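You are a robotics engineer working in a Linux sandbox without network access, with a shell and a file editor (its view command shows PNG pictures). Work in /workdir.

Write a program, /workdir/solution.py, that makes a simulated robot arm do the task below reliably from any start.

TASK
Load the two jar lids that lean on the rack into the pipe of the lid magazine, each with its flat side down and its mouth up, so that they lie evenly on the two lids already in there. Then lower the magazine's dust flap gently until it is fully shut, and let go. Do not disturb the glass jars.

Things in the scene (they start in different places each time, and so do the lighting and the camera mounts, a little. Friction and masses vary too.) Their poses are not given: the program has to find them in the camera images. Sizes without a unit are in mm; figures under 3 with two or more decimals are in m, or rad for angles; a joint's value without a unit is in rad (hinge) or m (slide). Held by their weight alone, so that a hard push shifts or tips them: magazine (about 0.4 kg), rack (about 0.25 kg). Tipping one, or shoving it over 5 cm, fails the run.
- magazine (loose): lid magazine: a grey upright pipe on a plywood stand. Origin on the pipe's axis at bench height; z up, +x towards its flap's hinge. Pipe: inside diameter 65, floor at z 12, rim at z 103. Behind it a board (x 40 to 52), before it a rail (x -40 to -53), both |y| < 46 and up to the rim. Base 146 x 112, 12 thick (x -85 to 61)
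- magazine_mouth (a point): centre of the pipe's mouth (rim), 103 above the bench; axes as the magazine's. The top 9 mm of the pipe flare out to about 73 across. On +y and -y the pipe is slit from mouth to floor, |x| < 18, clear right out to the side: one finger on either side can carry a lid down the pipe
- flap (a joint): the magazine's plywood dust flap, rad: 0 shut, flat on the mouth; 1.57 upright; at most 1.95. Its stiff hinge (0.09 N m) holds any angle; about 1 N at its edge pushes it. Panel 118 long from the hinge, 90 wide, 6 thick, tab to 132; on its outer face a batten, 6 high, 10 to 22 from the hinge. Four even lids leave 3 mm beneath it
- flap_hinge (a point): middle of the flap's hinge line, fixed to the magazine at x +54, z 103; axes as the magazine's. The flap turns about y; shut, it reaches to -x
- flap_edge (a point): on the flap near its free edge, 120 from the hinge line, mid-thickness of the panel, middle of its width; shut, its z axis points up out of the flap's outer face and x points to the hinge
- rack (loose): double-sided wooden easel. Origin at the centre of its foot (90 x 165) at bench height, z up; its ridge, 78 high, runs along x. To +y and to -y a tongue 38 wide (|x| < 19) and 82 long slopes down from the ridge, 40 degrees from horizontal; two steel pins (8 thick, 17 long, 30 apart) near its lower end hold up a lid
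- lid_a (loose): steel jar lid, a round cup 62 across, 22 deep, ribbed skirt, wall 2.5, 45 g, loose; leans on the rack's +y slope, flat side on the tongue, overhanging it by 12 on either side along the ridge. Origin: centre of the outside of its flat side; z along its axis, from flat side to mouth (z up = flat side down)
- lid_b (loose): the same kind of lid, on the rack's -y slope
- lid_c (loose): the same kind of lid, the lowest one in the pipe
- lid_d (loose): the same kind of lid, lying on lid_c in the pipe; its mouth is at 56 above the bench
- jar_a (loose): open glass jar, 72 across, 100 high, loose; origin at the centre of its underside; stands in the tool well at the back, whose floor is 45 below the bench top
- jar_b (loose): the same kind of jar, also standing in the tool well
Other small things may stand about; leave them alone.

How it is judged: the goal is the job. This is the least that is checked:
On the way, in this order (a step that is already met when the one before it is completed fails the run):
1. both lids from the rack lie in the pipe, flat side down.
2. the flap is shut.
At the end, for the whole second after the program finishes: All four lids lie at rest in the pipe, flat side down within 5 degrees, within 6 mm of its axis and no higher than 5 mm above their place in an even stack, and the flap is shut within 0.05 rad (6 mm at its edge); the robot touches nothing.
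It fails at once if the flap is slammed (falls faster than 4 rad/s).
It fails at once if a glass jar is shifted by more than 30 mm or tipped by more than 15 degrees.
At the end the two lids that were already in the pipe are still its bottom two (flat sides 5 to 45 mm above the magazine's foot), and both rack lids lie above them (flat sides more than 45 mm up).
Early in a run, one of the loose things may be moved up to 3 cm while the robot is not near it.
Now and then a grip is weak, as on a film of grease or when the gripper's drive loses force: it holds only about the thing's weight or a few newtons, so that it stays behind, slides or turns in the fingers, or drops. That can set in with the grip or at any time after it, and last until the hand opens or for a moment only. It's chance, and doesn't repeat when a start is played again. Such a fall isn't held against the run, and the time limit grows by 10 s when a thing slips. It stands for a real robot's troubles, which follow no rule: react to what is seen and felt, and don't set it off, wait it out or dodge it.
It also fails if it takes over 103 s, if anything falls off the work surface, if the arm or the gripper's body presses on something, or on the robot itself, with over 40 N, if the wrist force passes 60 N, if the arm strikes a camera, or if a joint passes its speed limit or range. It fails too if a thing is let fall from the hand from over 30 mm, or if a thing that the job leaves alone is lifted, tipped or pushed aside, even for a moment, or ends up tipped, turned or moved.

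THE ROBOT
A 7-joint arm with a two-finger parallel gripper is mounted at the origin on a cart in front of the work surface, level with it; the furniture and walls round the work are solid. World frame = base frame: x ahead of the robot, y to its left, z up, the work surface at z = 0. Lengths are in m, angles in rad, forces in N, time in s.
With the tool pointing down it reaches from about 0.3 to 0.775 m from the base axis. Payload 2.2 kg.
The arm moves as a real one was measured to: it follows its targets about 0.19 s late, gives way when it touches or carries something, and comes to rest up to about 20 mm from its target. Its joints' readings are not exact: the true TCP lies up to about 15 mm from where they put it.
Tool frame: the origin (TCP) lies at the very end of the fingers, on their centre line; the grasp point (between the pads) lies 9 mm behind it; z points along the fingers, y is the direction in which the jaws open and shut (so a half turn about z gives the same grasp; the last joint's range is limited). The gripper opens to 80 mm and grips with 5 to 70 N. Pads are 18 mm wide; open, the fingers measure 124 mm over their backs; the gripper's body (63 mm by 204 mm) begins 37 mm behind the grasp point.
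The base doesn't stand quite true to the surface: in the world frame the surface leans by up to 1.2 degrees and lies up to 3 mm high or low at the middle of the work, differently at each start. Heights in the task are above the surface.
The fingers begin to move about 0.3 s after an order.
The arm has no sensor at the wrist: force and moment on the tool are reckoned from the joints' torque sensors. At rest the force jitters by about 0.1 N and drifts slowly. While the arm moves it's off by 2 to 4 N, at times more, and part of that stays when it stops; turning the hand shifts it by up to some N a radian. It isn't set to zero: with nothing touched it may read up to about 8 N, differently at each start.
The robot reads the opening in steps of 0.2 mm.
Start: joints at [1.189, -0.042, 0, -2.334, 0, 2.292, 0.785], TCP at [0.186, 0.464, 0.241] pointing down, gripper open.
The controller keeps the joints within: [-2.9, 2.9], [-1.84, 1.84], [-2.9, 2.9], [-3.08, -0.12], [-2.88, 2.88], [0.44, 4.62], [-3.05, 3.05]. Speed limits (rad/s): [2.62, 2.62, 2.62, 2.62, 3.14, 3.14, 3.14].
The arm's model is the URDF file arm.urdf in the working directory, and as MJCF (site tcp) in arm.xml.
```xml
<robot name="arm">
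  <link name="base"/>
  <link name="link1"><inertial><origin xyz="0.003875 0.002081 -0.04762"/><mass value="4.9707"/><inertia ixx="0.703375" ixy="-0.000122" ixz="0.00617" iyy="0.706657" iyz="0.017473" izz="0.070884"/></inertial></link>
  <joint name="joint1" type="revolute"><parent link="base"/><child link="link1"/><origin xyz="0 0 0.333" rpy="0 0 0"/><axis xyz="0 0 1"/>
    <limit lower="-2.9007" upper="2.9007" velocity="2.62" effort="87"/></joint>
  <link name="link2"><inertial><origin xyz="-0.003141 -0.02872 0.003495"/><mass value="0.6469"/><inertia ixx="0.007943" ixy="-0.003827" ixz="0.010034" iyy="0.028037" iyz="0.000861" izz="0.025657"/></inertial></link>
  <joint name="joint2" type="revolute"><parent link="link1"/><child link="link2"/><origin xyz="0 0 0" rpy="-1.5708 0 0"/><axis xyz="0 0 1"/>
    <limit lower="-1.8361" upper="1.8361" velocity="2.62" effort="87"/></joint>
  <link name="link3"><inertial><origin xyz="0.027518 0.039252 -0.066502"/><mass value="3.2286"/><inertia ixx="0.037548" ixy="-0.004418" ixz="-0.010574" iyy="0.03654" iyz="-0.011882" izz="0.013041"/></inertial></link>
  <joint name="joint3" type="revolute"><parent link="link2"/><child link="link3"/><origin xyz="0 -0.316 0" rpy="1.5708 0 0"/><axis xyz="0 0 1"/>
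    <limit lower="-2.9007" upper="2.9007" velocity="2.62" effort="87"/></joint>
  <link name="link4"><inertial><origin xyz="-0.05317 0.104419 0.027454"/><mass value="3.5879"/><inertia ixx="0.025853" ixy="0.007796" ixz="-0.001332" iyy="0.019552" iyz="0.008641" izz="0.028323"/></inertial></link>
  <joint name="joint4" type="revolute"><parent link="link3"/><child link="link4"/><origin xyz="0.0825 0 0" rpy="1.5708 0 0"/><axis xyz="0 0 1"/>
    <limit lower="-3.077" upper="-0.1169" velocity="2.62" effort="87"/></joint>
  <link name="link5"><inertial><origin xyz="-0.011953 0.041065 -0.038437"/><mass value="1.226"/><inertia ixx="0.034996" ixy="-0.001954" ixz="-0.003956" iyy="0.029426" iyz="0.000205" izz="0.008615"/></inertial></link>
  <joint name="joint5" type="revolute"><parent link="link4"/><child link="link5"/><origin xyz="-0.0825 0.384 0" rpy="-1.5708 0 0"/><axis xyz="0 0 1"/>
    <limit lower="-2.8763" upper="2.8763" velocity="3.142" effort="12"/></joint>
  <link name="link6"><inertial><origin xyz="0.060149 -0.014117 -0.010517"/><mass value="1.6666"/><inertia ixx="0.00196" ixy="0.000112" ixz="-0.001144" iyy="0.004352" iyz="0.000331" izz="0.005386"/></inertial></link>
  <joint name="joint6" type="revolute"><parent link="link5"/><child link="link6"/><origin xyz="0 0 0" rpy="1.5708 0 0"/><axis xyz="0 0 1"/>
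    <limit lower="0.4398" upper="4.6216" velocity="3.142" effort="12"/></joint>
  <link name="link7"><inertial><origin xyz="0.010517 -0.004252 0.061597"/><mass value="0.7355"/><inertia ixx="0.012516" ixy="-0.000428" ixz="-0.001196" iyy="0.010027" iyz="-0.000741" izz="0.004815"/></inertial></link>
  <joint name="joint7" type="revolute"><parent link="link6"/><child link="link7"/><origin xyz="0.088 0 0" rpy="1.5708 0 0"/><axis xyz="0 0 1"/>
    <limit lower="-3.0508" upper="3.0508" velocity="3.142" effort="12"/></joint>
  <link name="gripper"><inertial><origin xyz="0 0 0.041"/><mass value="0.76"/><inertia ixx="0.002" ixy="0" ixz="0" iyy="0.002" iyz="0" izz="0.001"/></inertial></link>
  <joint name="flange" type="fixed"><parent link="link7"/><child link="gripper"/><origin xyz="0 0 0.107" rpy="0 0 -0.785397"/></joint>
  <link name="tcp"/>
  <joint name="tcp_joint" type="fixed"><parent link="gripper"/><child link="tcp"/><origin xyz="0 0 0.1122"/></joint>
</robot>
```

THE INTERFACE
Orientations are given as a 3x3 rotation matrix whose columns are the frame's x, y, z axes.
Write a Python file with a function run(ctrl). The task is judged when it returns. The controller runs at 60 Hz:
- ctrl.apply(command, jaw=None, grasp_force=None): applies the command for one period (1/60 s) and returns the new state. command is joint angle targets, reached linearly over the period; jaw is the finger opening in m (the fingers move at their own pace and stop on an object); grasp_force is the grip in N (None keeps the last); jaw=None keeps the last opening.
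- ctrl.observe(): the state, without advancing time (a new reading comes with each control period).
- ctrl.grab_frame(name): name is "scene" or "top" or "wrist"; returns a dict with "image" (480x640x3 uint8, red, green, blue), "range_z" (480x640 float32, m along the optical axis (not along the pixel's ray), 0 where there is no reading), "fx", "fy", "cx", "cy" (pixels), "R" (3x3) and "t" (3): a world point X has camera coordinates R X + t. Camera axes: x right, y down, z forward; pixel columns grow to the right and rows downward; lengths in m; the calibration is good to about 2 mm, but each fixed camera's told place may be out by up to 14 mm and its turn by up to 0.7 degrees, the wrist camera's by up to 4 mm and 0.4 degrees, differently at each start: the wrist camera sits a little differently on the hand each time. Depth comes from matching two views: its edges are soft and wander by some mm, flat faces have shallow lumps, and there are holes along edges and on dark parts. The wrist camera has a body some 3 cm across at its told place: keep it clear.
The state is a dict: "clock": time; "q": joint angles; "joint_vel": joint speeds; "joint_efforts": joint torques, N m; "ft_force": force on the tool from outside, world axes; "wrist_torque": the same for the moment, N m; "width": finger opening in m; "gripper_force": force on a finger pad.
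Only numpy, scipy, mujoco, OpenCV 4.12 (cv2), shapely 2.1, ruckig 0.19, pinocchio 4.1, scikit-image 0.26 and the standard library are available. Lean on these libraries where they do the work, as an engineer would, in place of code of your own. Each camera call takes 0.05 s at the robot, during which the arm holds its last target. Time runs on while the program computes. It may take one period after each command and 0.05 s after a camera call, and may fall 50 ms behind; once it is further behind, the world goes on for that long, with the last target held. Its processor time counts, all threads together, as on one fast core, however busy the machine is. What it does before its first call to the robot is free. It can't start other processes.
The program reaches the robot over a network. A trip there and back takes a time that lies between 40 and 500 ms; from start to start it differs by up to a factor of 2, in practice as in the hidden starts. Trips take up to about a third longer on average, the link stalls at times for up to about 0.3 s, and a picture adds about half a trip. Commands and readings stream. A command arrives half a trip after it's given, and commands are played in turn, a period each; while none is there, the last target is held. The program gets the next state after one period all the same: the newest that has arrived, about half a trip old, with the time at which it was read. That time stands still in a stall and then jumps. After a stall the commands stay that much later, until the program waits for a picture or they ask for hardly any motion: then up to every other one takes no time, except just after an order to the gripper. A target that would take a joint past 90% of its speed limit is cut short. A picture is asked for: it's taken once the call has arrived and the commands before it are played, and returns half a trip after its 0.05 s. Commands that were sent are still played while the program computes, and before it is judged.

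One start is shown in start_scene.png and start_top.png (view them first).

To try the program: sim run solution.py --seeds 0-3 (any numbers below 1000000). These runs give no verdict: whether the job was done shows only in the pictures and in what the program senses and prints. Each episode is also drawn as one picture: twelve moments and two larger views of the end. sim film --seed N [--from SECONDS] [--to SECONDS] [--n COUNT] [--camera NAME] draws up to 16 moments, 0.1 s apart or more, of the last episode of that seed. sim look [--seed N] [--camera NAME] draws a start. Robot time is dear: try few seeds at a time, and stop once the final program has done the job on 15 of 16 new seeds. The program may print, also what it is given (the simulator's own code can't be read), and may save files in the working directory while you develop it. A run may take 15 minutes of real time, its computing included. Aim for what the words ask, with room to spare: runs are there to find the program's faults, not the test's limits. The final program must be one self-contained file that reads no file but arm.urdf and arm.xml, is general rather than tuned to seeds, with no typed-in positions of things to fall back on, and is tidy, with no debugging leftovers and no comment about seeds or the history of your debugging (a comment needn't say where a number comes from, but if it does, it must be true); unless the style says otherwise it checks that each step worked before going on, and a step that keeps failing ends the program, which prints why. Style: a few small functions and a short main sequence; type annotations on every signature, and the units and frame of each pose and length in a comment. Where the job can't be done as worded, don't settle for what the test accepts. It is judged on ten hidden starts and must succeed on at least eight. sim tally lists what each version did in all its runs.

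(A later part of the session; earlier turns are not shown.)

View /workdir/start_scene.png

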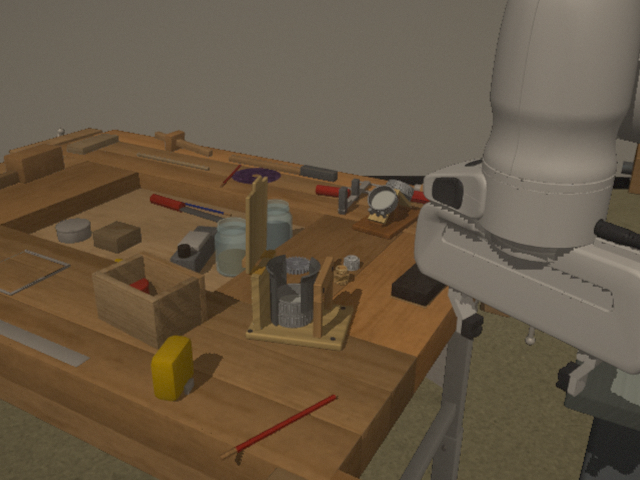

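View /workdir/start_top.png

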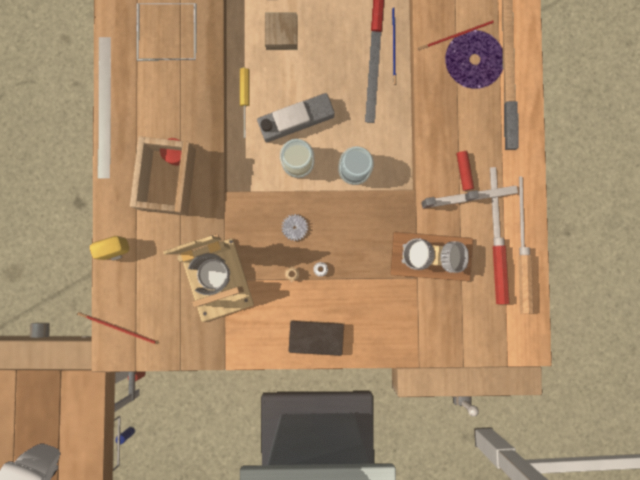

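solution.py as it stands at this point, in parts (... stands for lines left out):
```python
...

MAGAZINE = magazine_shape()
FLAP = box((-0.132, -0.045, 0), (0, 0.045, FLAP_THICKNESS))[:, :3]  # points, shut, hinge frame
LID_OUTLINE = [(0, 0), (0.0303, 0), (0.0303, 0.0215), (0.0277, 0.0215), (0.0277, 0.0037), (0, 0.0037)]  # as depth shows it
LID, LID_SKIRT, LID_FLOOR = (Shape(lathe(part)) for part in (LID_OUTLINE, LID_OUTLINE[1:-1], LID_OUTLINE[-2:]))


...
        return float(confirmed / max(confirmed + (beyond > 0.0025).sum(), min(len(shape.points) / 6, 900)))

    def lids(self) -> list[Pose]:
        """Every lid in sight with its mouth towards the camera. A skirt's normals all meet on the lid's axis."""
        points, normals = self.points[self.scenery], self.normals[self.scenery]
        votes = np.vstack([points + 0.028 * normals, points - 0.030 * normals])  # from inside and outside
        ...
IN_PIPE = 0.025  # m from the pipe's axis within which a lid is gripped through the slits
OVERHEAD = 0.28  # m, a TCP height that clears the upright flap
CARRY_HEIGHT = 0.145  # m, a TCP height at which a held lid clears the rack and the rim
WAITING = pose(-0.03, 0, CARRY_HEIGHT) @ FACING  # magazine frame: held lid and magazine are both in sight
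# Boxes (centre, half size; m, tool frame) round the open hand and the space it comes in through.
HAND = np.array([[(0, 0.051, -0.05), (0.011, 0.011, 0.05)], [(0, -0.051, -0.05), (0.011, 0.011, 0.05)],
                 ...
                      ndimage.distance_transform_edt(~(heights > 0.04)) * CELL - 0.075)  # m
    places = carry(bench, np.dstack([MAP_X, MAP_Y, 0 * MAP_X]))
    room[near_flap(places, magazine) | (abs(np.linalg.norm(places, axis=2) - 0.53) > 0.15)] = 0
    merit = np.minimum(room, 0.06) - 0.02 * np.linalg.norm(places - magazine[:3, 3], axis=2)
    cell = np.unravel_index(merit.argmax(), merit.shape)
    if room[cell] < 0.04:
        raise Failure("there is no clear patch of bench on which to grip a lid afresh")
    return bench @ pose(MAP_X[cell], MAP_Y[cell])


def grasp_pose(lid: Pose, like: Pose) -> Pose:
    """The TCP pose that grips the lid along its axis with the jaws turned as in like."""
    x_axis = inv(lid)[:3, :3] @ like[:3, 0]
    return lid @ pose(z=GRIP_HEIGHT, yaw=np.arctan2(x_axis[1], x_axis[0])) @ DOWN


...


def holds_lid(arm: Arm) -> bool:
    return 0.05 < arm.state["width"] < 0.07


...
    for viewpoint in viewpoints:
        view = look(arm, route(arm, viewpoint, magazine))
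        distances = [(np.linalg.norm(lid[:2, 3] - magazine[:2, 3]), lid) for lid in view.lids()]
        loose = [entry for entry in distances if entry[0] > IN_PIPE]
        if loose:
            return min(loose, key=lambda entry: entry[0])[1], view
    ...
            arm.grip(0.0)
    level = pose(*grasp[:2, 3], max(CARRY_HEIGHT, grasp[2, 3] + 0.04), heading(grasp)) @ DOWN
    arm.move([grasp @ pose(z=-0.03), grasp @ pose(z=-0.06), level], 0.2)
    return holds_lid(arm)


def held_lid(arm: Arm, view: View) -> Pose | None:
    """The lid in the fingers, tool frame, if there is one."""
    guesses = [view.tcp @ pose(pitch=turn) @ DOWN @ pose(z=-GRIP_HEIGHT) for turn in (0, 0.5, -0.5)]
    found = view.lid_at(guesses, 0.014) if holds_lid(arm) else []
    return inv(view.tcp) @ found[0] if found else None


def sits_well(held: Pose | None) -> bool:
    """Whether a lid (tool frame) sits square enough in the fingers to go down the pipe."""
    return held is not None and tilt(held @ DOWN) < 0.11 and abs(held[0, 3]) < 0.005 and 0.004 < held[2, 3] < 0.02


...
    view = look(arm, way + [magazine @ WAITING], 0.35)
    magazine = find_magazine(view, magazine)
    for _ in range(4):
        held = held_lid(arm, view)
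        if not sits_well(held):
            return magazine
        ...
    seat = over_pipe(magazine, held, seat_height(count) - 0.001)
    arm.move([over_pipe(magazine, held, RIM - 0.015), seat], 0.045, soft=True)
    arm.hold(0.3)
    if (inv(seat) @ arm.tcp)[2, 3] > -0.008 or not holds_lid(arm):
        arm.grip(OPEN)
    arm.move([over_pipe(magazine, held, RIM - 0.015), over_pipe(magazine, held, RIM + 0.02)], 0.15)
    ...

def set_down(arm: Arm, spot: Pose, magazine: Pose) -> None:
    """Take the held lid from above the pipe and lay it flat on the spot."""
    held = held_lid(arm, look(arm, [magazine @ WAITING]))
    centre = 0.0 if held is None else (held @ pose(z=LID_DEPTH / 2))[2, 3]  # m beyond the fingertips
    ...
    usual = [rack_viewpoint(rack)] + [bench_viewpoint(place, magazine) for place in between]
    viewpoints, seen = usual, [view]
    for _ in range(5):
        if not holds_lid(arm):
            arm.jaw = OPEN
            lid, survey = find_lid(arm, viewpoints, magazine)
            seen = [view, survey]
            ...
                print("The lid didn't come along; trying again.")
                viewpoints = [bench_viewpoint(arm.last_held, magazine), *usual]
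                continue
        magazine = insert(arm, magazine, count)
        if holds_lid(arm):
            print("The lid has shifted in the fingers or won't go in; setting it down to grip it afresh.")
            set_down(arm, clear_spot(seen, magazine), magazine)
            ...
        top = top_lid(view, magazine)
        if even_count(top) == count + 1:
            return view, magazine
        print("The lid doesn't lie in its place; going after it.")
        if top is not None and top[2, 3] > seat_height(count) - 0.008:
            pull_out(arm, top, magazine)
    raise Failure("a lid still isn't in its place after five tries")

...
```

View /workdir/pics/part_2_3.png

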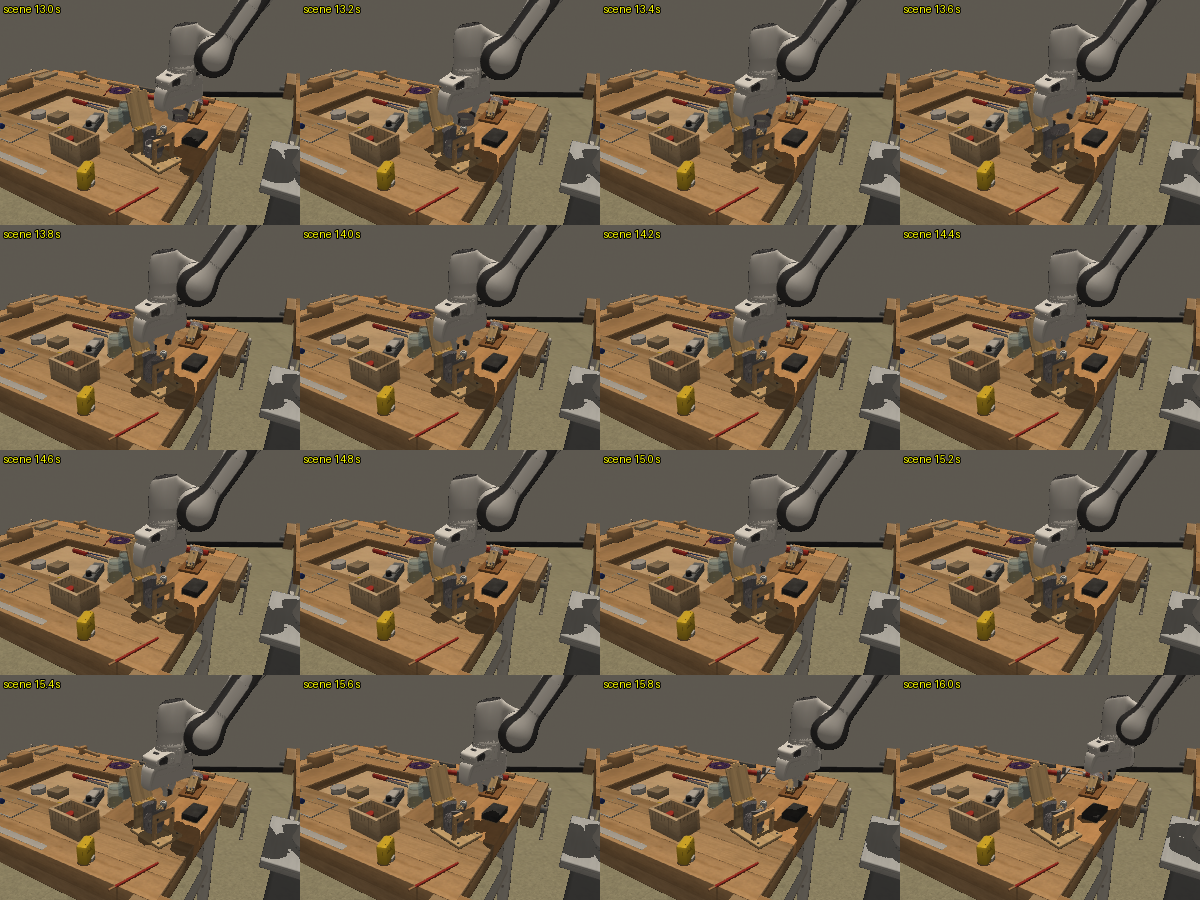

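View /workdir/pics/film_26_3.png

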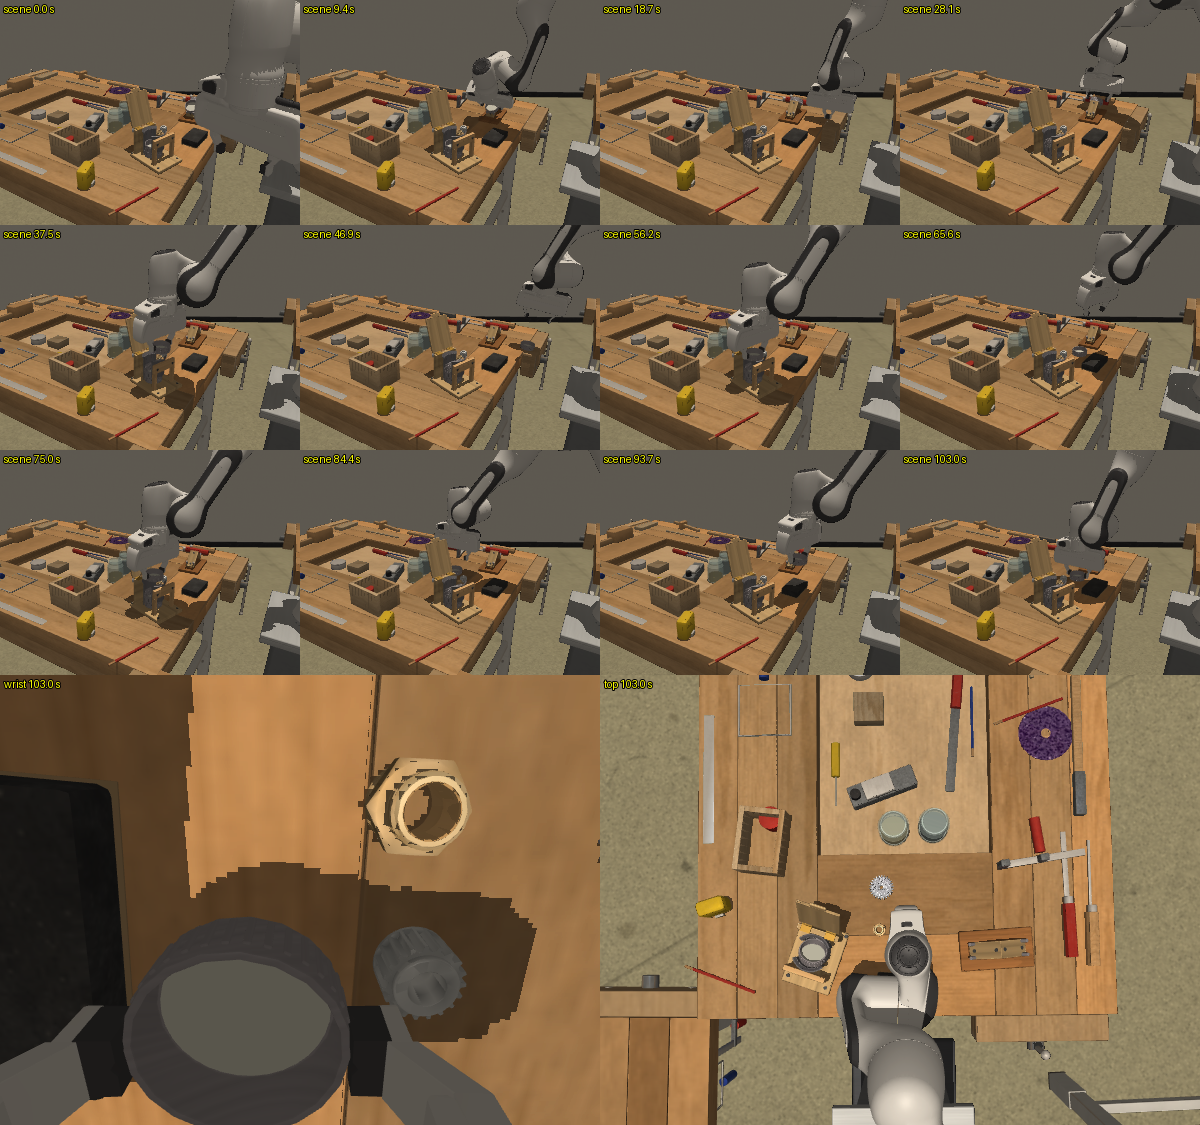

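```bash
cd /workdir; python3 - <<'E'
s=open('solution.py').read()
def rep(a,b):
    global s
    assert a in s,a
    s=s.replace(a,b)
rep('''LID_OUTLINE = [(0, 0), (0.0303, 0), (0.0303, 0.0215), (0.0277, 0.0215), (0.0277, 0.0037), (0, 0.0037)]  # as depth shows it
LID, LID_SKIRT, LID_FLOOR = (Shape(lathe(part)) for part in (LID_OUTLINE, LID_OUTLINE[1:-1], LID_OUTLINE[-2:]))''',
'''# (radius, z) in m, lid frame, as the depth camera shows a lid
LID_OUTLINE = [(0, 0), (0.0303, 0), (0.0303, 0.0215), (0.0277, 0.0215), (0.0277, 0.0037), (0, 0.0037)]
LID = Shape(lathe(LID_OUTLINE))
LID_SKIRT = Shape(lathe(LID_OUTLINE[1:-1]))
LID_FLOOR = Shape(lathe(LID_OUTLINE[:2]), lathe(LID_OUTLINE[-2:]))''')
rep("Every lid in sight with its mouth towards the camera.","The lids in sight that don't lie mouth down.")
rep('''    return 0.05 < arm.state["width"] < 0.07''','''    """Whether the closing fingers stay a lid's width apart."""
    arm.hold(0.15)
    return 0.05 < arm.state["width"] < 0.07''')
rep('''def held_lid(arm: Arm, view: View) -> Pose | None:''','''def held_lid(view: View) -> Pose | None:''')
rep("found = view.lid_at(guesses, 0.014) if holds_lid(arm) else []","found = view.lid_at(guesses, 0.014)")
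rep("held_lid(arm, ","held_lid(")
rep("    return holds_lid(arm)\n","    return holds_lid(arm)\n")
rep('''        magazine = insert(arm, magazine, count)
        if holds_lid(arm):''','''        magazine = insert(arm, magazine, count)
        if arm.jaw != OPEN and holds_lid(arm):''')
rep("        if not holds_lid(arm):\n            arm.jaw = OPEN","        if arm.jaw == OPEN or not holds_lid(arm):\n            arm.jaw = OPEN")
rep('''    """Whether the closing fingers stay a lid's width apart."""
    arm.hold(0.15)
    return''','''    """Whether the closing fingers stay a lid's width apart."""
    if arm.jaw == OPEN:
        return False
    arm.hold(0.2)
    return''')
rep("arm.jaw != OPEN and holds_lid(arm)","holds_lid(arm)");rep("arm.jaw == OPEN or not holds_lid(arm)","not holds_lid(arm)")
rep('''        print("The lid doesn't lie in its place; going after it.")
        if top is not None and top[2, 3] > seat_height(count) - 0.008:
''','''        if top is None and not view.lids():
            raise Failure("something other than a lid with its mouth up blocks the pipe")
        print("The lid doesn't lie in its place; going after it.")
        if top is not None and even_count(top) != count:
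''')
rep("loose = [entry for entry in distances if entry[0] > IN_PIPE]","loose = [(distance, lid) for distance, lid in distances if distance > IN_PIPE and tilt(lid) < 1.0]")
rep("np.minimum(room, 0.06) - 0.02 *","np.minimum(room, 0.065) - 0.05 *");rep("room[cell] < 0.04:","room[cell] < 0.05:")
rep("yaw=np.arctan2(x_axis[1], x_axis[0])) @ DOWN","yaw=np.arctan2(x_axis[1], x_axis[0])) @ DOWN @ pose(0.002)")
rep('''"""The TCP pose that grips the lid along its axis with the jaws turned as in like."""''','''"""The TCP pose that grips the lid along its axis, jaws turned as in like, 2 mm off centre to spare the flap."""''')
rep("abs(held[0, 3]) < 0.005","abs(held[0, 3]) < 0.006")
rep("WAITING = pose(-0.03,","WAITING = pose(-0.025,")
open('solution.py','w').write(s)
E
cat solution.py devtail.py > dev.py; sed -n '/^_st=Arm.step/,$p' dev_drop.py > droptail.py; sed -i "s/^MODES.*/MODES={-6:'hover',-24:'wait',-18:'wait'}/; s/wait=dm<.075)/wait=dm<.075,hover=dm<.06 and p[2]<.135)/" droptail.py; cat dev.py droptail.py > dev_drop.py; sim run dev_drop.py --seeds 1-3 > out.txt;  grep -vE "camera_shift|drawn|printed|find_mag" out.txt
```

```text
seed 1: ran (11.07 s, 0.72 s of it while the program computed)
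  peaks (forces smoothed over 0.04 s; joint_speed as a share of its limit): {'wrist_N': 3.41, 'joint_speed': 0.65}
    0.5 overview ([530.  270.   -4.5   1.2  -6. ] [ 510.  -202.    -7.6    1.2   18. ]) 
    mode hover
    3.1 top_lid [-0.8 -0.6 33.9  1.2 -1. ] 
    6.0 find_lid ([ 511.3 -200.1   55.7   40.4    2.4] v2) 
    6.1 choose_grasp [ 509.2 -193.1   61.3  139.6  113.9] [-0.27  0.44 -0.   -2.26 -1.52  2.54 -0.05]
    Traceback (most recent call last):
      File "/workdir/dev_drop.py", line 814, in run
        try: _run(ctrl)
             ~~~~^^^^^^
      File "/workdir/dev_drop.py", line 782, in run
        view, magazine = load_lid(arm, view, magazine, rack, count)
                         ~~~~~~~~^^^^^^^^^^^^^^^^^^^^^^^^^^^^^^^^^^
      File "/workdir/dev_drop.py", line 722, in load_lid
        if not pick(arm, lid, choose_grasp(lid, survey, magazine), magazine):
               ~~~~^^^^^^^^^^^^^^^^^^^^^^^^^^^^^^^^^^^^^^^^^^^^^^^^^^^^^^^^^
      File "/workdir/dev_drop.py", line 799, in g
        r=f(*a,**k);print('%.1f'%_A[0].observe()['clock'],f.__name__,_sh(r),extra(a,r) if extra else '');return r
      File "/workdir/dev_drop.py", line 637, in pick
        arm.grip(0.0)
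        ~~~~~~~~^^^^^
      File "/workdir/dev_drop.py", line 799, in g
        r=f(*a,**k);print('%.1f'%_A[0].observe()['clock'],f.__name__,_sh(r),extra(a,r) if extra else '');return r
      File "/workdir/dev_drop.py", line 193, in grip
        self.hold(DT)
        ~~~~~~~~~^^^^
      File "/workdir/dev_drop.py", line 175, in hold
        self.step(self.wanted[0], np.zeros(7), np.zeros(7), soft)
        ~~~~~~~~~^^^^^^^^^^^^^^^^^^^^^^^^^^^^^^^^^^^^^^^^^^^^^^^^
      File "/workdir/dev_drop.py", line 812, in step
        def step(s,q,v,a,soft): st(s,q,v,a,soft);_L['log'].append((q,soft,s.state,s.delay,s.trim))
                                ~~^^^^^^^^^^^^^^
      File "/workdir/dev_drop.py", line 821, in _s
        if _d['mode'] and _d['n']==0 and s.jaw==0 and holds_lid(s):
                                                      ~~~~~~~~~^^^
      File "/workdir/dev_drop.py", line 581, in holds_lid
        arm.hold(0.2)
        ~~~~~~~~^^^^^
      File "/workdir/dev_drop.py", line 175, in hold
        self.step(self.wanted[0], np.zeros(7), np.zeros(7), soft)
        ~~~~~~~~~^^^^^^^^^^^^^^^^^^^^^^^^^^^^^^^^^^^^^^^^^^^^^^^^
      File "/workdir/dev_drop.py", line 812, in step
        def step(s,q,v,a,soft): st(s,q,v,a,soft);_L['log'].append((q,soft,s.state,s.delay,s.trim))
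                                ~~^^^^^^^^^^^^^^
      File "/workdir/dev_drop.py", line 821, in _s
        if _d['mode'] and _d['n']==0 and s.jaw==0 and holds_lid(s):
                                                      ~~~~~~~~~^^^
      File "/workdir/dev_drop.py", line 581, in holds_lid
        arm.hold(0.2)
        ~~~~~~~~^^^^^
      File "/workdir/dev_drop.py", line 175, in hold
        self.step(self.wanted[0], np.zeros(7), np.zeros(7), soft)
        ~~~~~~~~~^^^^^^^^^^^^^^^^^^^^^^^^^^^^^^^^^^^^^^^^^^^^^^^^
      File "/workdir/dev_drop.py", line 812, in step
        def step(s,q,v,a,soft): st(s,q,v,a,soft);_L['log'].append((q,soft,s.state,s.delay,s.trim))
                                ~~^^^^^^^^^^^^^^
      File "/workdir/dev_drop.py", line 821, in _s
        if _d['mode'] and _d['n']==0 and s.jaw==0 and holds_lid(s):
                                                      ~~~~~~~~~^^^
      File "/workdir/dev_drop.py", line 581, in holds_lid
        arm.hold(0.2)
        ~~~~~~~~^^^^^
      File "/workdir/dev_drop.py", line 175, in hold
        self.step(self.wanted[0], np.zeros(7), np.zeros(7), soft)
        ~~~~~~~~~^^^^^^^^^^^^^^^^^^^^^^^^^^^^^^^^^^^^^^^^^^^^^^^^
      File "/workdir/dev_drop.py", line 812, in step
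        def step(s,q,v,a,soft): st(s,q,v,a,soft);_L['log'].append((q,soft,s.state,s.delay,s.trim))
                                ~~^^^^^^^^^^^^^^
      File "/workdir/dev_drop.py", line 821, in _s
        if _d['mode'] and _d['n']==0 and s.jaw==0 and holds_lid(s):
                                                      ~~~~~~~~~^^^
      File "/workdir/dev_drop.py", line 581, in holds_lid
        arm.hold(0.2)
        ~~~~~~~~^^^^^
      File "/workdir/dev_drop.py", line 175, in hold
        self.step(self.wanted[0], np.zeros(7), np.zeros(7), soft)
        ~~~~~~~~~^^^^^^^^^^^^^^^^^^^^^^^^^^^^^^^^^^^^^^^^^^^^^^^^
      File "/workdir/dev_drop.py", line 812, in step
        def step(s,q,v,a,soft): st(s,q,v,a,soft);_L['log'].append((q,soft,s.state,s.delay,s.trim))
                                ~~^^^^^^^^^^^^^^
      File "/workdir/dev_drop.py", line 821, in _s
        if _d['mode'] and _d['n']==0 and s.jaw==0 and holds_lid(s):
                                                      ~~~~~~~~~^^^
      File "/workdir/dev_drop.py", line 581, in holds_lid
        arm.hold(0.2)
        ~~~~~~~~^^^^^
      File "/workdir/dev_drop.py", line 175, in hold
        self.step(self.wanted[0], np.zeros(7), np.zeros(7), soft)
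        ~~~~~~~~~^^^^^^^^^^^^^^^^^^^^^^^^^^^^^^^^^^^^^^^^^^^^^^^^
      File "/workdir/dev_drop.py", line 812, in step
        def step(s,q,v,a,soft): st(s,q,v,a,soft);_L['log'].append((q,soft,s.state,s.delay,s.trim))
                                ~~^^^^^^^^^^^^^^
      File "/workdir/dev_drop.py", line 821, in _s
        if _d['mode'] and _d['n']==0 and s.jaw==0 and holds_lid(s):
                                                      ~~~~~~~~~^^^
      File "/workdir/dev_drop.py", line 581, in holds_lid
        arm.hold(0.2)
        ~~~~~~~~^^^^^
      File "/workdir/dev_drop.py", line 175, in hold
        self.step(self.wanted[0], np.zeros(7), np.zeros(7), soft)
        ~~~~~~~~~^^^^^^^^^^^^^^^^^^^^^^^^^^^^^^^^^^^^^^^^^^^^^^^^
      File "/workdir/dev_drop.py", line 812, in step
        def step(s,q,v,a,soft): st(s,q,v,a,soft);_L['log'].append((q,soft,s.state,s.delay,s.trim))
                                ~~^^^^^^^^^^^^^^
      File "/workdir/dev_drop.py", line 821, in _s
        if _d['mode'] and _d['n']==0 and s.jaw==0 and holds_lid(s):
                                                      ~~~~~~~~~^^^
      File "/workdir/dev_drop.py", line 581, in holds_lid
        arm.hold(0.2)
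        ~~~~~~~~^^^^^
      File "/workdir/dev_drop.py", line 175, in hold
        self.step(self.wanted[0], np.zeros(7), np.zeros(7), soft)
        ~~~~~~~~~^^^^^^^^^^^^^^^^^^^^^^^^^^^^^^^^^^^^^^^^^^^^^^^^
      File "/workdir/dev_drop.py", line 812, in step
        def step(s,q,v,a,soft): st(s,q,v,a,soft);_L['log'].append((q,soft,s.state,s.delay,s.trim))
                                ~~^^^^^^^^^^^^^^
      File "/workdir/dev_drop.py", line 821, in _s
        if _d['mode'] and _d['n']==0 and s.jaw==0 and holds_lid(s):
                                                      ~~~~~~~~~^^^
      File "/workdir/dev_drop.py", line 581, in holds_lid
        arm.hold(0.2)
        ~~~~~~~~^^^^^
      File "/workdir/dev_drop.py", line 175, in hold
        self.step(self.wanted[0], np.zeros(7), np.zeros(7), soft)
        ~~~~~~~~~^^^^^^^^^^^^^^^^^^^^^^^^^^^^^^^^^^^^^^^^^^^^^^^^
      File "/workdir/dev_drop.py", line 812, in step
        def step(s,q,v,a,soft): st(s,q,v,a,soft);_L['log'].append((q,soft,s.state,s.delay,s.trim))
                                ~~^^^^^^^^^^^^^^
      File "/workdir/dev_drop.py", line 821, in _s
        if _d['mode'] and _d['n']==0 and s.jaw==0 and holds_lid(s):
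                                                      ~~~~~~~~~^^^
      File "/workdir/dev_drop.py", line 581, in holds_lid
        arm.hold(0.2)
        ~~~~~~~~^^^^^
      File "/workdir/dev_drop.py", line 175, in hold
        self.step(self.wanted[0], np.zeros(7), np.zeros(7), soft)
        ~~~~~~~~~^^^^^^^^^^^^^^^^^^^^^^^^^^^^^^^^^^^^^^^^^^^^^^^^
      File "/workdir/dev_drop.py", line 812, in step
        def step(s,q,v,a,soft): st(s,q,v,a,soft);_L['log'].append((q,soft,s.state,s.delay,s.trim))
                                ~~^^^^^^^^^^^^^^
      File "/workdir/dev_drop.py", line 821, in _s
        if _d['mode'] and _d['n']==0 and s.jaw==0 and holds_lid(s):
                                                      ~~~~~~~~~^^^
      File "/workdir/dev_drop.py", line 581, in holds_lid
        arm.hold(0.2)
        ~~~~~~~~^^^^^
      File "/workdir/dev_drop.py", line 175, in hold
        self.step(self.wanted[0], np.zeros(7), np.zeros(7), soft)
        ~~~~~~~~~^^^^^^^^^^^^^^^^^^^^^^^^^^^^^^^^^^^^^^^^^^^^^^^^
      File "/workdir/dev_drop.py", line 812, in step
        def step(s,q,v,a,soft): st(s,q,v,a,soft);_L['log'].append((q,soft,s.state,s.delay,s.trim))
                                ~~^^^^^^^^^^^^^^
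      File "/workdir/dev_drop.py", line 821, in _s
        if _d['mode'] and _d['n']==0 and s.jaw==0 and holds_lid(s):
                                                      ~~~~~~~~~^^^
      File "/workdir/dev_drop.py", line 581, in holds_lid
        arm.hold(0.2)
        ~~~~~~~~^^^^^
      File "/workdir/dev_drop.py", line 175, in hold
        self.step(self.wanted[0], np.zeros(7), np.zeros(7), soft)
        ~~~~~~~~~^^^^^^^^^^^^^^^^^^^^^^^^^^^^^^^^^^^^^^^^^^^^^^^^
      File "/workdir/dev_drop.py", line 812, in step
        def step(s,q,v,a,soft): st(s,q,v,a,soft);_L['log'].append((q,soft,s.state,s.delay,s.trim))
                                ~~^^^^^^^^^^^^^^
      File "/workdir/dev_drop.py", line 821, in _s
        if _d['mode'] and _d['n']==0 and s.jaw==0 and holds_lid(s):
                                                      ~~~~~~~~~^^^
      File "/workdir/dev_drop.py", line 581, in holds_lid
        arm.hold(0.2)
        ~~~~~~~~^^^^^
      File "/workdir/dev_drop.py", line 175, in hold
        self.step(self.wanted[0], np.zeros(7), np.zeros(7), soft)
        ~~~~~~~~~^^^^^^^^^^^^^^^^^^^^^^^^^^^^^^^^^^^^^^^^^^^^^^^^
      File "/workdir/dev_drop.py", line 812, in step
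        def step(s,q,v,a,soft): st(s,q,v,a,soft);_L['log'].append((q,soft,s.state,s.delay,s.trim))
                                ~~^^^^^^^^^^^^^^
      File "/workdir/dev_drop.py", line 821, in _s
        if _d['mode'] and _d['n']==0 and s.jaw==0 and holds_lid(s):
                                                      ~~~~~~~~~^^^
      File "/workdir/dev_drop.py", line 581, in holds_lid
        arm.hold(0.2)
        ~~~~~~~~^^^^^
      File "/workdir/dev_drop.py", line 175, in hold
        self.step(self.wanted[0], np.zeros(7), np.zeros(7), soft)
        ~~~~~~~~~^^^^^^^^^^^^^^^^^^^^^^^^^^^^^^^^^^^^^^^^^^^^^^^^
      File "/workdir/dev_drop.py", line 812, in step
        def step(s,q,v,a,soft): st(s,q,v,a,soft);_L['log'].append((q,soft,s.state,s.delay,s.trim))
                                ~~^^^^^^^^^^^^^^
      File "/workdir/dev_drop.py", line 821, in _s
        if _d['mode'] and _d['n']==0 and s.jaw==0 and holds_lid(s):
                                                      ~~~~~~~~~^^^
      File "/workdir/dev_drop.py", line 581, in holds_lid
        arm.hold(0.2)
        ~~~~~~~~^^^^^
      File "/workdir/dev_drop.py", line 175, in hold
        self.step(self.wanted[0], np.zeros(7), np.zeros(7), soft)
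        ~~~~~~~~~^^^^^^^^^^^^^^^^^^^^^^^^^^^^^^^^^^^^^^^^^^^^^^^^
      File "/workdir/dev_drop.py", line 812, in step
        def step(s,q,v,a,soft): st(s,q,v,a,soft);_L['log'].append((q,soft,s.state,s.delay,s.trim))
                                ~~^^^^^^^^^^^^^^
      File "/workdir/dev_drop.py", line 821, in _s
        if _d['mode'] and _d['n']==0 and s.jaw==0 and holds_lid(s):
                                                      ~~~~~~~~~^^^
      File "/workdir/dev_drop.py", line 581, in holds_lid
        arm.hold(0.2)
        ~~~~~~~~^^^^^
      File "/workdir/dev_drop.py", line 175, in hold
        self.step(self.wanted[0], np.zeros(7), np.zeros(7), soft)
        ~~~~~~~~~^^^^^^^^^^^^^^^^^^^^^^^^^^^^^^^^^^^^^^^^^^^^^^^^
      File "/workdir/dev_drop.py", line 812, in step
        def step(s,q,v,a,soft): st(s,q,v,a,soft);_L['log'].append((q,soft,s.state,s.delay,s.trim))
                                ~~^^^^^^^^^^^^^^
      File "/workdir/dev_drop.py", line 821, in _s
        if _d['mode'] and _d['n']==0 and s.jaw==0 and holds_lid(s):
                                                      ~~~~~~~~~^^^
      File "/workdir/dev_drop.py", line 581, in holds_lid
        arm.hold(0.2)
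        ~~~~~~~~^^^^^
      File "/workdir/dev_drop.py", line 175, in hold
        self.step(self.wanted[0], np.zeros(7), np.zeros(7), soft)
        ~~~~~~~~~^^^^^^^^^^^^^^^^^^^^^^^^^^^^^^^^^^^^^^^^^^^^^^^^
      File "/workdir/dev_drop.py", line 812, in step
        def step(s,q,v,a,soft): st(s,q,v,a,soft);_L['log'].append((q,soft,s.state,s.delay,s.trim))
                                ~~^^^^^^^^^^^^^^
      File "/workdir/dev_drop.py", line 821, in _s
        if _d['mode'] and _d['n']==0 and s.jaw==0 and holds_lid(s):
                                                      ~~~~~~~~~^^^
      File "/workdir/dev_drop.py", line 581, in holds_lid
        arm.hold(0.2)
        ~~~~~~~~^^^^^
      File "/workdir/dev_drop.py", line 175, in hold
        self.step(self.wanted[0], np.zeros(7), np.zeros(7), soft)
        ~~~~~~~~~^^^^^^^^^^^^^^^^^^^^^^^^^^^^^^^^^^^^^^^^^^^^^^^^
      File "/workdir/dev_drop.py", line 812, in step
        def step(s,q,v,a,soft): st(s,q,v,a,soft);_L['log'].append((q,soft,s.state,s.delay,s.trim))
                                ~~^^^^^^^^^^^^^^
      File "/workdir/dev_drop.py", line 821, in _s
        if _d['mode'] and _d['n']==0 and s.jaw==0 and holds_lid(s):
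                                                      ~~~~~~~~~^^^
      File "/workdir/dev_drop.py", line 581, in holds_lid
        arm.hold(0.2)
        ~~~~~~~~^^^^^
      File "/workdir/dev_drop.py", line 175, in hold
        self.step(self.wanted[0], np.zeros(7), np.zeros(7), soft)
        ~~~~~~~~~^^^^^^^^^^^^^^^^^^^^^^^^^^^^^^^^^^^^^^^^^^^^^^^^
      File "/workdir/dev_drop.py", line 812, in step
        def step(s,q,v,a,soft): st(s,q,v,a,soft);_L['log'].append((q,soft,s.state,s.delay,s.trim))
                                ~~^^^^^^^^^^^^^^
      File "/workdir/dev_drop.py", line 821, in _s
        if _d['mode'] and _d['n']==0 and s.jaw==0 and holds_lid(s):
                                                      ~~~~~~~~~^^^
      File "/workdir/dev_drop.py", line 581, in holds_lid
        arm.hold(0.2)
        ~~~~~~~~^^^^^
      File "/workdir/dev_drop.py", line 175, in hold
        self.step(self.wanted[0], np.zeros(7), np.zeros(7), soft)
        ~~~~~~~~~^^^^^^^^^^^^^^^^^^^^^^^^^^^^^^^^^^^^^^^^^^^^^^^^
      File "/workdir/dev_drop.py", line 812, in step
        def step(s,q,v,a,soft): st(s,q,v,a,soft);_L['log'].append((q,soft,s.state,s.delay,s.trim))
                                ~~^^^^^^^^^^^^^^
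      File "/workdir/dev_drop.py", line 821, in _s
        if _d['mode'] and _d['n']==0 and s.jaw==0 and holds_lid(s):
                                                      ~~~~~~~~~^^^
      File "/workdir/dev_drop.py", line 581, in holds_lid
        arm.hold(0.2)
< truncated lines 267-8732 >
...((q,soft,s.state,s.delay,s.trim))
                                ~~^^^^^^^^^^^^^^
      File "/workdir/dev_drop.py", line 821, in _s
        if _d['mode'] and _d['n']==0 and s.jaw==0 and holds_lid(s):
                                                      ~~~~~~~~~^^^
      File "/workdir/dev_drop.py", line 581, in holds_lid
        arm.hold(0.2)
        ~~~~~~~~^^^^^
      File "/workdir/dev_drop.py", line 175, in hold
        self.step(self.wanted[0], np.zeros(7), np.zeros(7), soft)
        ~~~~~~~~~^^^^^^^^^^^^^^^^^^^^^^^^^^^^^^^^^^^^^^^^^^^^^^^^
      File "/workdir/dev_drop.py", line 812, in step
        def step(s,q,v,a,soft): st(s,q,v,a,soft);_L['log'].append((q,soft,s.state,s.delay,s.trim))
                                ~~^^^^^^^^^^^^^^
      File "/workdir/dev_drop.py", line 821, in _s
        if _d['mode'] and _d['n']==0 and s.jaw==0 and holds_lid(s):
                                                      ~~~~~~~~~^^^
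      File "/workdir/dev_drop.py", line 581, in holds_lid
        arm.hold(0.2)
        ~~~~~~~~^^^^^
      File "/workdir/dev_drop.py", line 175, in hold
        self.step(self.wanted[0], np.zeros(7), np.zeros(7), soft)
        ~~~~~~~~~^^^^^^^^^^^^^^^^^^^^^^^^^^^^^^^^^^^^^^^^^^^^^^^^
      File "/workdir/dev_drop.py", line 812, in step
        def step(s,q,v,a,soft): st(s,q,v,a,soft);_L['log'].append((q,soft,s.state,s.delay,s.trim))
                                ~~^^^^^^^^^^^^^^
      File "/workdir/dev_drop.py", line 821, in _s
        if _d['mode'] and _d['n']==0 and s.jaw==0 and holds_lid(s):
                                                      ~~~~~~~~~^^^
      File "/workdir/dev_drop.py", line 581, in holds_lid
        arm.hold(0.2)
        ~~~~~~~~^^^^^
      File "/workdir/dev_drop.py", line 175, in hold
        self.step(self.wanted[0], np.zeros(7), np.zeros(7), soft)
        ~~~~~~~~~^^^^^^^^^^^^^^^^^^^^^^^^^^^^^^^^^^^^^^^^^^^^^^^^
      File "/workdir/dev_drop.py", line 812, in step
        def step(s,q,v,a,soft): st(s,q,v,a,soft);_L['log'].append((q,soft,s.state,s.delay,s.trim))
                                ~~^^^^^^^^^^^^^^
      File "/workdir/dev_drop.py", line 821, in _s
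        if _d['mode'] and _d['n']==0 and s.jaw==0 and holds_lid(s):
                                                      ~~~~~~~~~^^^
      File "/workdir/dev_drop.py", line 581, in holds_lid
        arm.hold(0.2)
        ~~~~~~~~^^^^^
      File "/workdir/dev_drop.py", line 175, in hold
        self.step(self.wanted[0], np.zeros(7), np.zeros(7), soft)
        ~~~~~~~~~^^^^^^^^^^^^^^^^^^^^^^^^^^^^^^^^^^^^^^^^^^^^^^^^
      File "/workdir/dev_drop.py", line 812, in step
        def step(s,q,v,a,soft): st(s,q,v,a,soft);_L['log'].append((q,soft,s.state,s.delay,s.trim))
                                ~~^^^^^^^^^^^^^^
      File "/workdir/dev_drop.py", line 821, in _s
        if _d['mode'] and _d['n']==0 and s.jaw==0 and holds_lid(s):
                                                      ~~~~~~~~~^^^
      File "/workdir/dev_drop.py", line 581, in holds_lid
        arm.hold(0.2)
        ~~~~~~~~^^^^^
      File "/workdir/dev_drop.py", line 175, in hold
        self.step(self.wanted[0], np.zeros(7), np.zeros(7), soft)
        ~~~~~~~~~^^^^^^^^^^^^^^^^^^^^^^^^^^^^^^^^^^^^^^^^^^^^^^^^
      File "/workdir/dev_drop.py", line 812, in step
        def step(s,q,v,a,soft): st(s,q,v,a,soft);_L['log'].append((q,soft,s.state,s.delay,s.trim))
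                                ~~^^^^^^^^^^^^^^
      File "/workdir/dev_drop.py", line 821, in _s
        if _d['mode'] and _d['n']==0 and s.jaw==0 and holds_lid(s):
                                                      ~~~~~~~~~^^^
      File "/workdir/dev_drop.py", line 581, in holds_lid
        arm.hold(0.2)
        ~~~~~~~~^^^^^
      File "/workdir/dev_drop.py", line 175, in hold
        self.step(self.wanted[0], np.zeros(7), np.zeros(7), soft)
        ~~~~~~~~~^^^^^^^^^^^^^^^^^^^^^^^^^^^^^^^^^^^^^^^^^^^^^^^^
      File "/workdir/dev_drop.py", line 812, in step
        def step(s,q,v,a,soft): st(s,q,v,a,soft);_L['log'].append((q,soft,s.state,s.delay,s.trim))
                                ~~^^^^^^^^^^^^^^
      File "/workdir/dev_drop.py", line 821, in _s
        if _d['mode'] and _d['n']==0 and s.jaw==0 and holds_lid(s):
                                                      ~~~~~~~~~^^^
      File "/workdir/dev_drop.py", line 581, in holds_lid
        arm.hold(0.2)
        ~~~~~~~~^^^^^
      File "/workdir/dev_drop.py", line 175, in hold
        self.step(self.wanted[0], np.zeros(7), np.zeros(7), soft)
        ~~~~~~~~~^^^^^^^^^^^^^^^^^^^^^^^^^^^^^^^^^^^^^^^^^^^^^^^^
      File "/workdir/dev_drop.py", line 812, in step
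        def step(s,q,v,a,soft): st(s,q,v,a,soft);_L['log'].append((q,soft,s.state,s.delay,s.trim))
                                ~~^^^^^^^^^^^^^^
      File "/workdir/dev_drop.py", line 821, in _s
        if _d['mode'] and _d['n']==0 and s.jaw==0 and holds_lid(s):
                                                      ~~~~~~~~~^^^
      File "/workdir/dev_drop.py", line 581, in holds_lid
        arm.hold(0.2)
        ~~~~~~~~^^^^^
      File "/workdir/dev_drop.py", line 175, in hold
        self.step(self.wanted[0], np.zeros(7), np.zeros(7), soft)
        ~~~~~~~~~^^^^^^^^^^^^^^^^^^^^^^^^^^^^^^^^^^^^^^^^^^^^^^^^
      File "/workdir/dev_drop.py", line 812, in step
        def step(s,q,v,a,soft): st(s,q,v,a,soft);_L['log'].append((q,soft,s.state,s.delay,s.trim))
                                ~~^^^^^^^^^^^^^^
      File "/workdir/dev_drop.py", line 821, in _s
        if _d['mode'] and _d['n']==0 and s.jaw==0 and holds_lid(s):
                                                      ~~~~~~~~~^^^
      File "/workdir/dev_drop.py", line 581, in holds_lid
        arm.hold(0.2)
        ~~~~~~~~^^^^^
      File "/workdir/dev_drop.py", line 175, in hold
        self.step(self.wanted[0], np.zeros(7), np.zeros(7), soft)
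        ~~~~~~~~~^^^^^^^^^^^^^^^^^^^^^^^^^^^^^^^^^^^^^^^^^^^^^^^^
      File "/workdir/dev_drop.py", line 812, in step
        def step(s,q,v,a,soft): st(s,q,v,a,soft);_L['log'].append((q,soft,s.state,s.delay,s.trim))
                                ~~^^^^^^^^^^^^^^
      File "/workdir/dev_drop.py", line 821, in _s
        if _d['mode'] and _d['n']==0 and s.jaw==0 and holds_lid(s):
                                                      ~~~~~~~~~^^^
      File "/workdir/dev_drop.py", line 581, in holds_lid
        arm.hold(0.2)
        ~~~~~~~~^^^^^
      File "/workdir/dev_drop.py", line 175, in hold
        self.step(self.wanted[0], np.zeros(7), np.zeros(7), soft)
        ~~~~~~~~~^^^^^^^^^^^^^^^^^^^^^^^^^^^^^^^^^^^^^^^^^^^^^^^^
      File "/workdir/dev_drop.py", line 812, in step
        def step(s,q,v,a,soft): st(s,q,v,a,soft);_L['log'].append((q,soft,s.state,s.delay,s.trim))
                                ~~^^^^^^^^^^^^^^
      File "/workdir/dev_drop.py", line 821, in _s
        if _d['mode'] and _d['n']==0 and s.jaw==0 and holds_lid(s):
                                                      ~~~~~~~~~^^^
      File "/workdir/dev_drop.py", line 581, in holds_lid
        arm.hold(0.2)
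        ~~~~~~~~^^^^^
      File "/workdir/dev_drop.py", line 175, in hold
        self.step(self.wanted[0], np.zeros(7), np.zeros(7), soft)
        ~~~~~~~~~^^^^^^^^^^^^^^^^^^^^^^^^^^^^^^^^^^^^^^^^^^^^^^^^
      File "/workdir/dev_drop.py", line 812, in step
        def step(s,q,v,a,soft): st(s,q,v,a,soft);_L['log'].append((q,soft,s.state,s.delay,s.trim))
                                ~~^^^^^^^^^^^^^^
      File "/workdir/dev_drop.py", line 821, in _s
        if _d['mode'] and _d['n']==0 and s.jaw==0 and holds_lid(s):
                                                      ~~~~~~~~~^^^
      File "/workdir/dev_drop.py", line 581, in holds_lid
        arm.hold(0.2)
        ~~~~~~~~^^^^^
      File "/workdir/dev_drop.py", line 175, in hold
        self.step(self.wanted[0], np.zeros(7), np.zeros(7), soft)
        ~~~~~~~~~^^^^^^^^^^^^^^^^^^^^^^^^^^^^^^^^^^^^^^^^^^^^^^^^
      File "/workdir/dev_drop.py", line 812, in step
        def step(s,q,v,a,soft): st(s,q,v,a,soft);_L['log'].append((q,soft,s.state,s.delay,s.trim))
                                ~~^^^^^^^^^^^^^^
      File "/workdir/dev_drop.py", line 821, in _s
        if _d['mode'] and _d['n']==0 and s.jaw==0 and holds_lid(s):
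                                                      ~~~~~~~~~^^^
      File "/workdir/dev_drop.py", line 581, in holds_lid
        arm.hold(0.2)
        ~~~~~~~~^^^^^
      File "/workdir/dev_drop.py", line 175, in hold
        self.step(self.wanted[0], np.zeros(7), np.zeros(7), soft)
        ~~~~~~~~~^^^^^^^^^^^^^^^^^^^^^^^^^^^^^^^^^^^^^^^^^^^^^^^^
      File "/workdir/dev_drop.py", line 812, in step
        def step(s,q,v,a,soft): st(s,q,v,a,soft);_L['log'].append((q,soft,s.state,s.delay,s.trim))
                                ~~^^^^^^^^^^^^^^
      File "/workdir/dev_drop.py", line 821, in _s
        if _d['mode'] and _d['n']==0 and s.jaw==0 and holds_lid(s):
                                                      ~~~~~~~~~^^^
      File "/workdir/dev_drop.py", line 581, in holds_lid
        arm.hold(0.2)
        ~~~~~~~~^^^^^
      File "/workdir/dev_drop.py", line 175, in hold
        self.step(self.wanted[0], np.zeros(7), np.zeros(7), soft)
        ~~~~~~~~~^^^^^^^^^^^^^^^^^^^^^^^^^^^^^^^^^^^^^^^^^^^^^^^^
      File "/workdir/dev_drop.py", line 812, in step
        def step(s,q,v,a,soft): st(s,q,v,a,soft);_L['log'].append((q,soft,s.state,s.delay,s.trim))
                                ~~^^^^^^^^^^^^^^
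      File "/workdir/dev_drop.py", line 821, in _s
        if _d['mode'] and _d['n']==0 and s.jaw==0 and holds_lid(s):
                                                      ~~~~~~~~~^^^
      File "/workdir/dev_drop.py", line 581, in holds_lid
        arm.hold(0.2)
        ~~~~~~~~^^^^^
      File "/workdir/dev_drop.py", line 175, in hold
        self.step(self.wanted[0], np.zeros(7), np.zeros(7), soft)
        ~~~~~~~~~^^^^^^^^^^^^^^^^^^^^^^^^^^^^^^^^^^^^^^^^^^^^^^^^
      File "/workdir/dev_drop.py", line 812, in step
        def step(s,q,v,a,soft): st(s,q,v,a,soft);_L['log'].append((q,soft,s.state,s.delay,s.trim))
                                ~~^^^^^^^^^^^^^^
      File "/workdir/dev_drop.py", line 821, in _s
        if _d['mode'] and _d['n']==0 and s.jaw==0 and holds_lid(s):
                                                      ~~~~~~~~~^^^
      File "/workdir/dev_drop.py", line 581, in holds_lid
        arm.hold(0.2)
        ~~~~~~~~^^^^^
      File "/workdir/dev_drop.py", line 175, in hold
        self.step(self.wanted[0], np.zeros(7), np.zeros(7), soft)
        ~~~~~~~~~^^^^^^^^^^^^^^^^^^^^^^^^^^^^^^^^^^^^^^^^^^^^^^^^
      File "/workdir/dev_drop.py", line 812, in step
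        def step(s,q,v,a,soft): st(s,q,v,a,soft);_L['log'].append((q,soft,s.state,s.delay,s.trim))
                                ~~^^^^^^^^^^^^^^
      File "/workdir/dev_drop.py", line 821, in _s
        if _d['mode'] and _d['n']==0 and s.jaw==0 and holds_lid(s):
                                                      ~~~~~~~~~^^^
      File "/workdir/dev_drop.py", line 581, in holds_lid
        arm.hold(0.2)
        ~~~~~~~~^^^^^
      File "/workdir/dev_drop.py", line 175, in hold
        self.step(self.wanted[0], np.zeros(7), np.zeros(7), soft)
        ~~~~~~~~~^^^^^^^^^^^^^^^^^^^^^^^^^^^^^^^^^^^^^^^^^^^^^^^^
      File "/workdir/dev_drop.py", line 812, in step
        def step(s,q,v,a,soft): st(s,q,v,a,soft);_L['log'].append((q,soft,s.state,s.delay,s.trim))
                                ~~^^^^^^^^^^^^^^
      File "/workdir/dev_drop.py", line 821, in _s
        if _d['mode'] and _d['n']==0 and s.jaw==0 and holds_lid(s):
                                                      ~~~~~~~~~^^^
      File "/workdir/dev_drop.py", line 581, in holds_lid
        arm.hold(0.2)
        ~~~~~~~~^^^^^
      File "/workdir/dev_drop.py", line 175, in hold
        self.step(self.wanted[0], np.zeros(7), np.zeros(7), soft)
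        ~~~~~~~~~^^^^^^^^^^^^^^^^^^^^^^^^^^^^^^^^^^^^^^^^^^^^^^^^
      File "/workdir/dev_drop.py", line 812, in step
        def step(s,q,v,a,soft): st(s,q,v,a,soft);_L['log'].append((q,soft,s.state,s.delay,s.trim))
                                ~~^^^^^^^^^^^^^^
      File "/workdir/dev_drop.py", line 821, in _s
        if _d['mode'] and _d['n']==0 and s.jaw==0 and holds_lid(s):
                                                      ~~~~~~~~~^^^
      File "/workdir/dev_drop.py", line 581, in holds_lid
        arm.hold(0.2)
        ~~~~~~~~^^^^^
      File "/workdir/dev_drop.py", line 175, in hold
        self.step(self.wanted[0], np.zeros(7), np.zeros(7), soft)
        ~~~~~~~~~^^^^^^^^^^^^^^^^^^^^^^^^^^^^^^^^^^^^^^^^^^^^^^^^
      File "/workdir/dev_drop.py", line 812, in step
        def step(s,q,v,a,soft): st(s,q,v,a,soft);_L['log'].append((q,soft,s.state,s.delay,s.trim))
                                ~~^^^^^^^^^^^^^^
      File "/workdir/dev_drop.py", line 821, in _s
        if _d['mode'] and _d['n']==0 and s.jaw==0 and holds_lid(s):
                                                      ~~~~~~~~~^^^
      File "/workdir/dev_drop.py", line 581, in holds_lid
        arm.hold(0.2)
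        ~~~~~~~~^^^^^
      File "/workdir/dev_drop.py", line 175, in hold
        self.step(self.wanted[0], np.zeros(7), np.zeros(7), soft)
        ~~~~~~~~~^^^^^^^^^^^^^^^^^^^^^^^^^^^^^^^^^^^^^^^^^^^^^^^^
      File "/workdir/dev_drop.py", line 812, in step
        def step(s,q,v,a,soft): st(s,q,v,a,soft);_L['log'].append((q,soft,s.state,s.delay,s.trim))
                                ~~^^^^^^^^^^^^^^
      File "/workdir/dev_drop.py", line 821, in _s
        if _d['mode'] and _d['n']==0 and s.jaw==0 and holds_lid(s):
                                                      ~~~~~~~~~^^^
      File "/workdir/dev_drop.py", line 581, in holds_lid
        arm.hold(0.2)
        ~~~~~~~~^^^^^
      File "/workdir/dev_drop.py", line 175, in hold
        self.step(self.wanted[0], np.zeros(7), np.zeros(7), soft)
        ~~~~~~~~~^^^^^^^^^^^^^^^^^^^^^^^^^^^^^^^^^^^^^^^^^^^^^^^^
      File "/workdir/dev_drop.py", line 812, in step
        def step(s,q,v,a,soft): st(s,q,v,a,soft);_L['log'].append((q,soft,s.state,s.delay,s.trim))
                                ~~^^^^^^^^^^^^^^
      File "/workdir/dev_drop.py", line 821, in _s
        if _d['mode'] and _d['n']==0 and s.jaw==0 and holds_lid(s):
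                                                      ~~~~~~~~~^^^
      File "/workdir/dev_drop.py", line 581, in holds_lid
        arm.hold(0.2)
        ~~~~~~~~^^^^^
      File "/workdir/dev_drop.py", line 175, in hold
        self.step(self.wanted[0], np.zeros(7), np.zeros(7), soft)
        ~~~~~~~~~^^^^^^^^^^^^^^^^^^^^^^^^^^^^^^^^^^^^^^^^^^^^^^^^
      File "/workdir/dev_drop.py", line 812, in step
        def step(s,q,v,a,soft): st(s,q,v,a,soft);_L['log'].append((q,soft,s.state,s.delay,s.trim))
                                ~~^^^^^^^^^^^^^^
    RecursionError: maximum recursion depth exceeded
    
    saved 1073921
3 run
```

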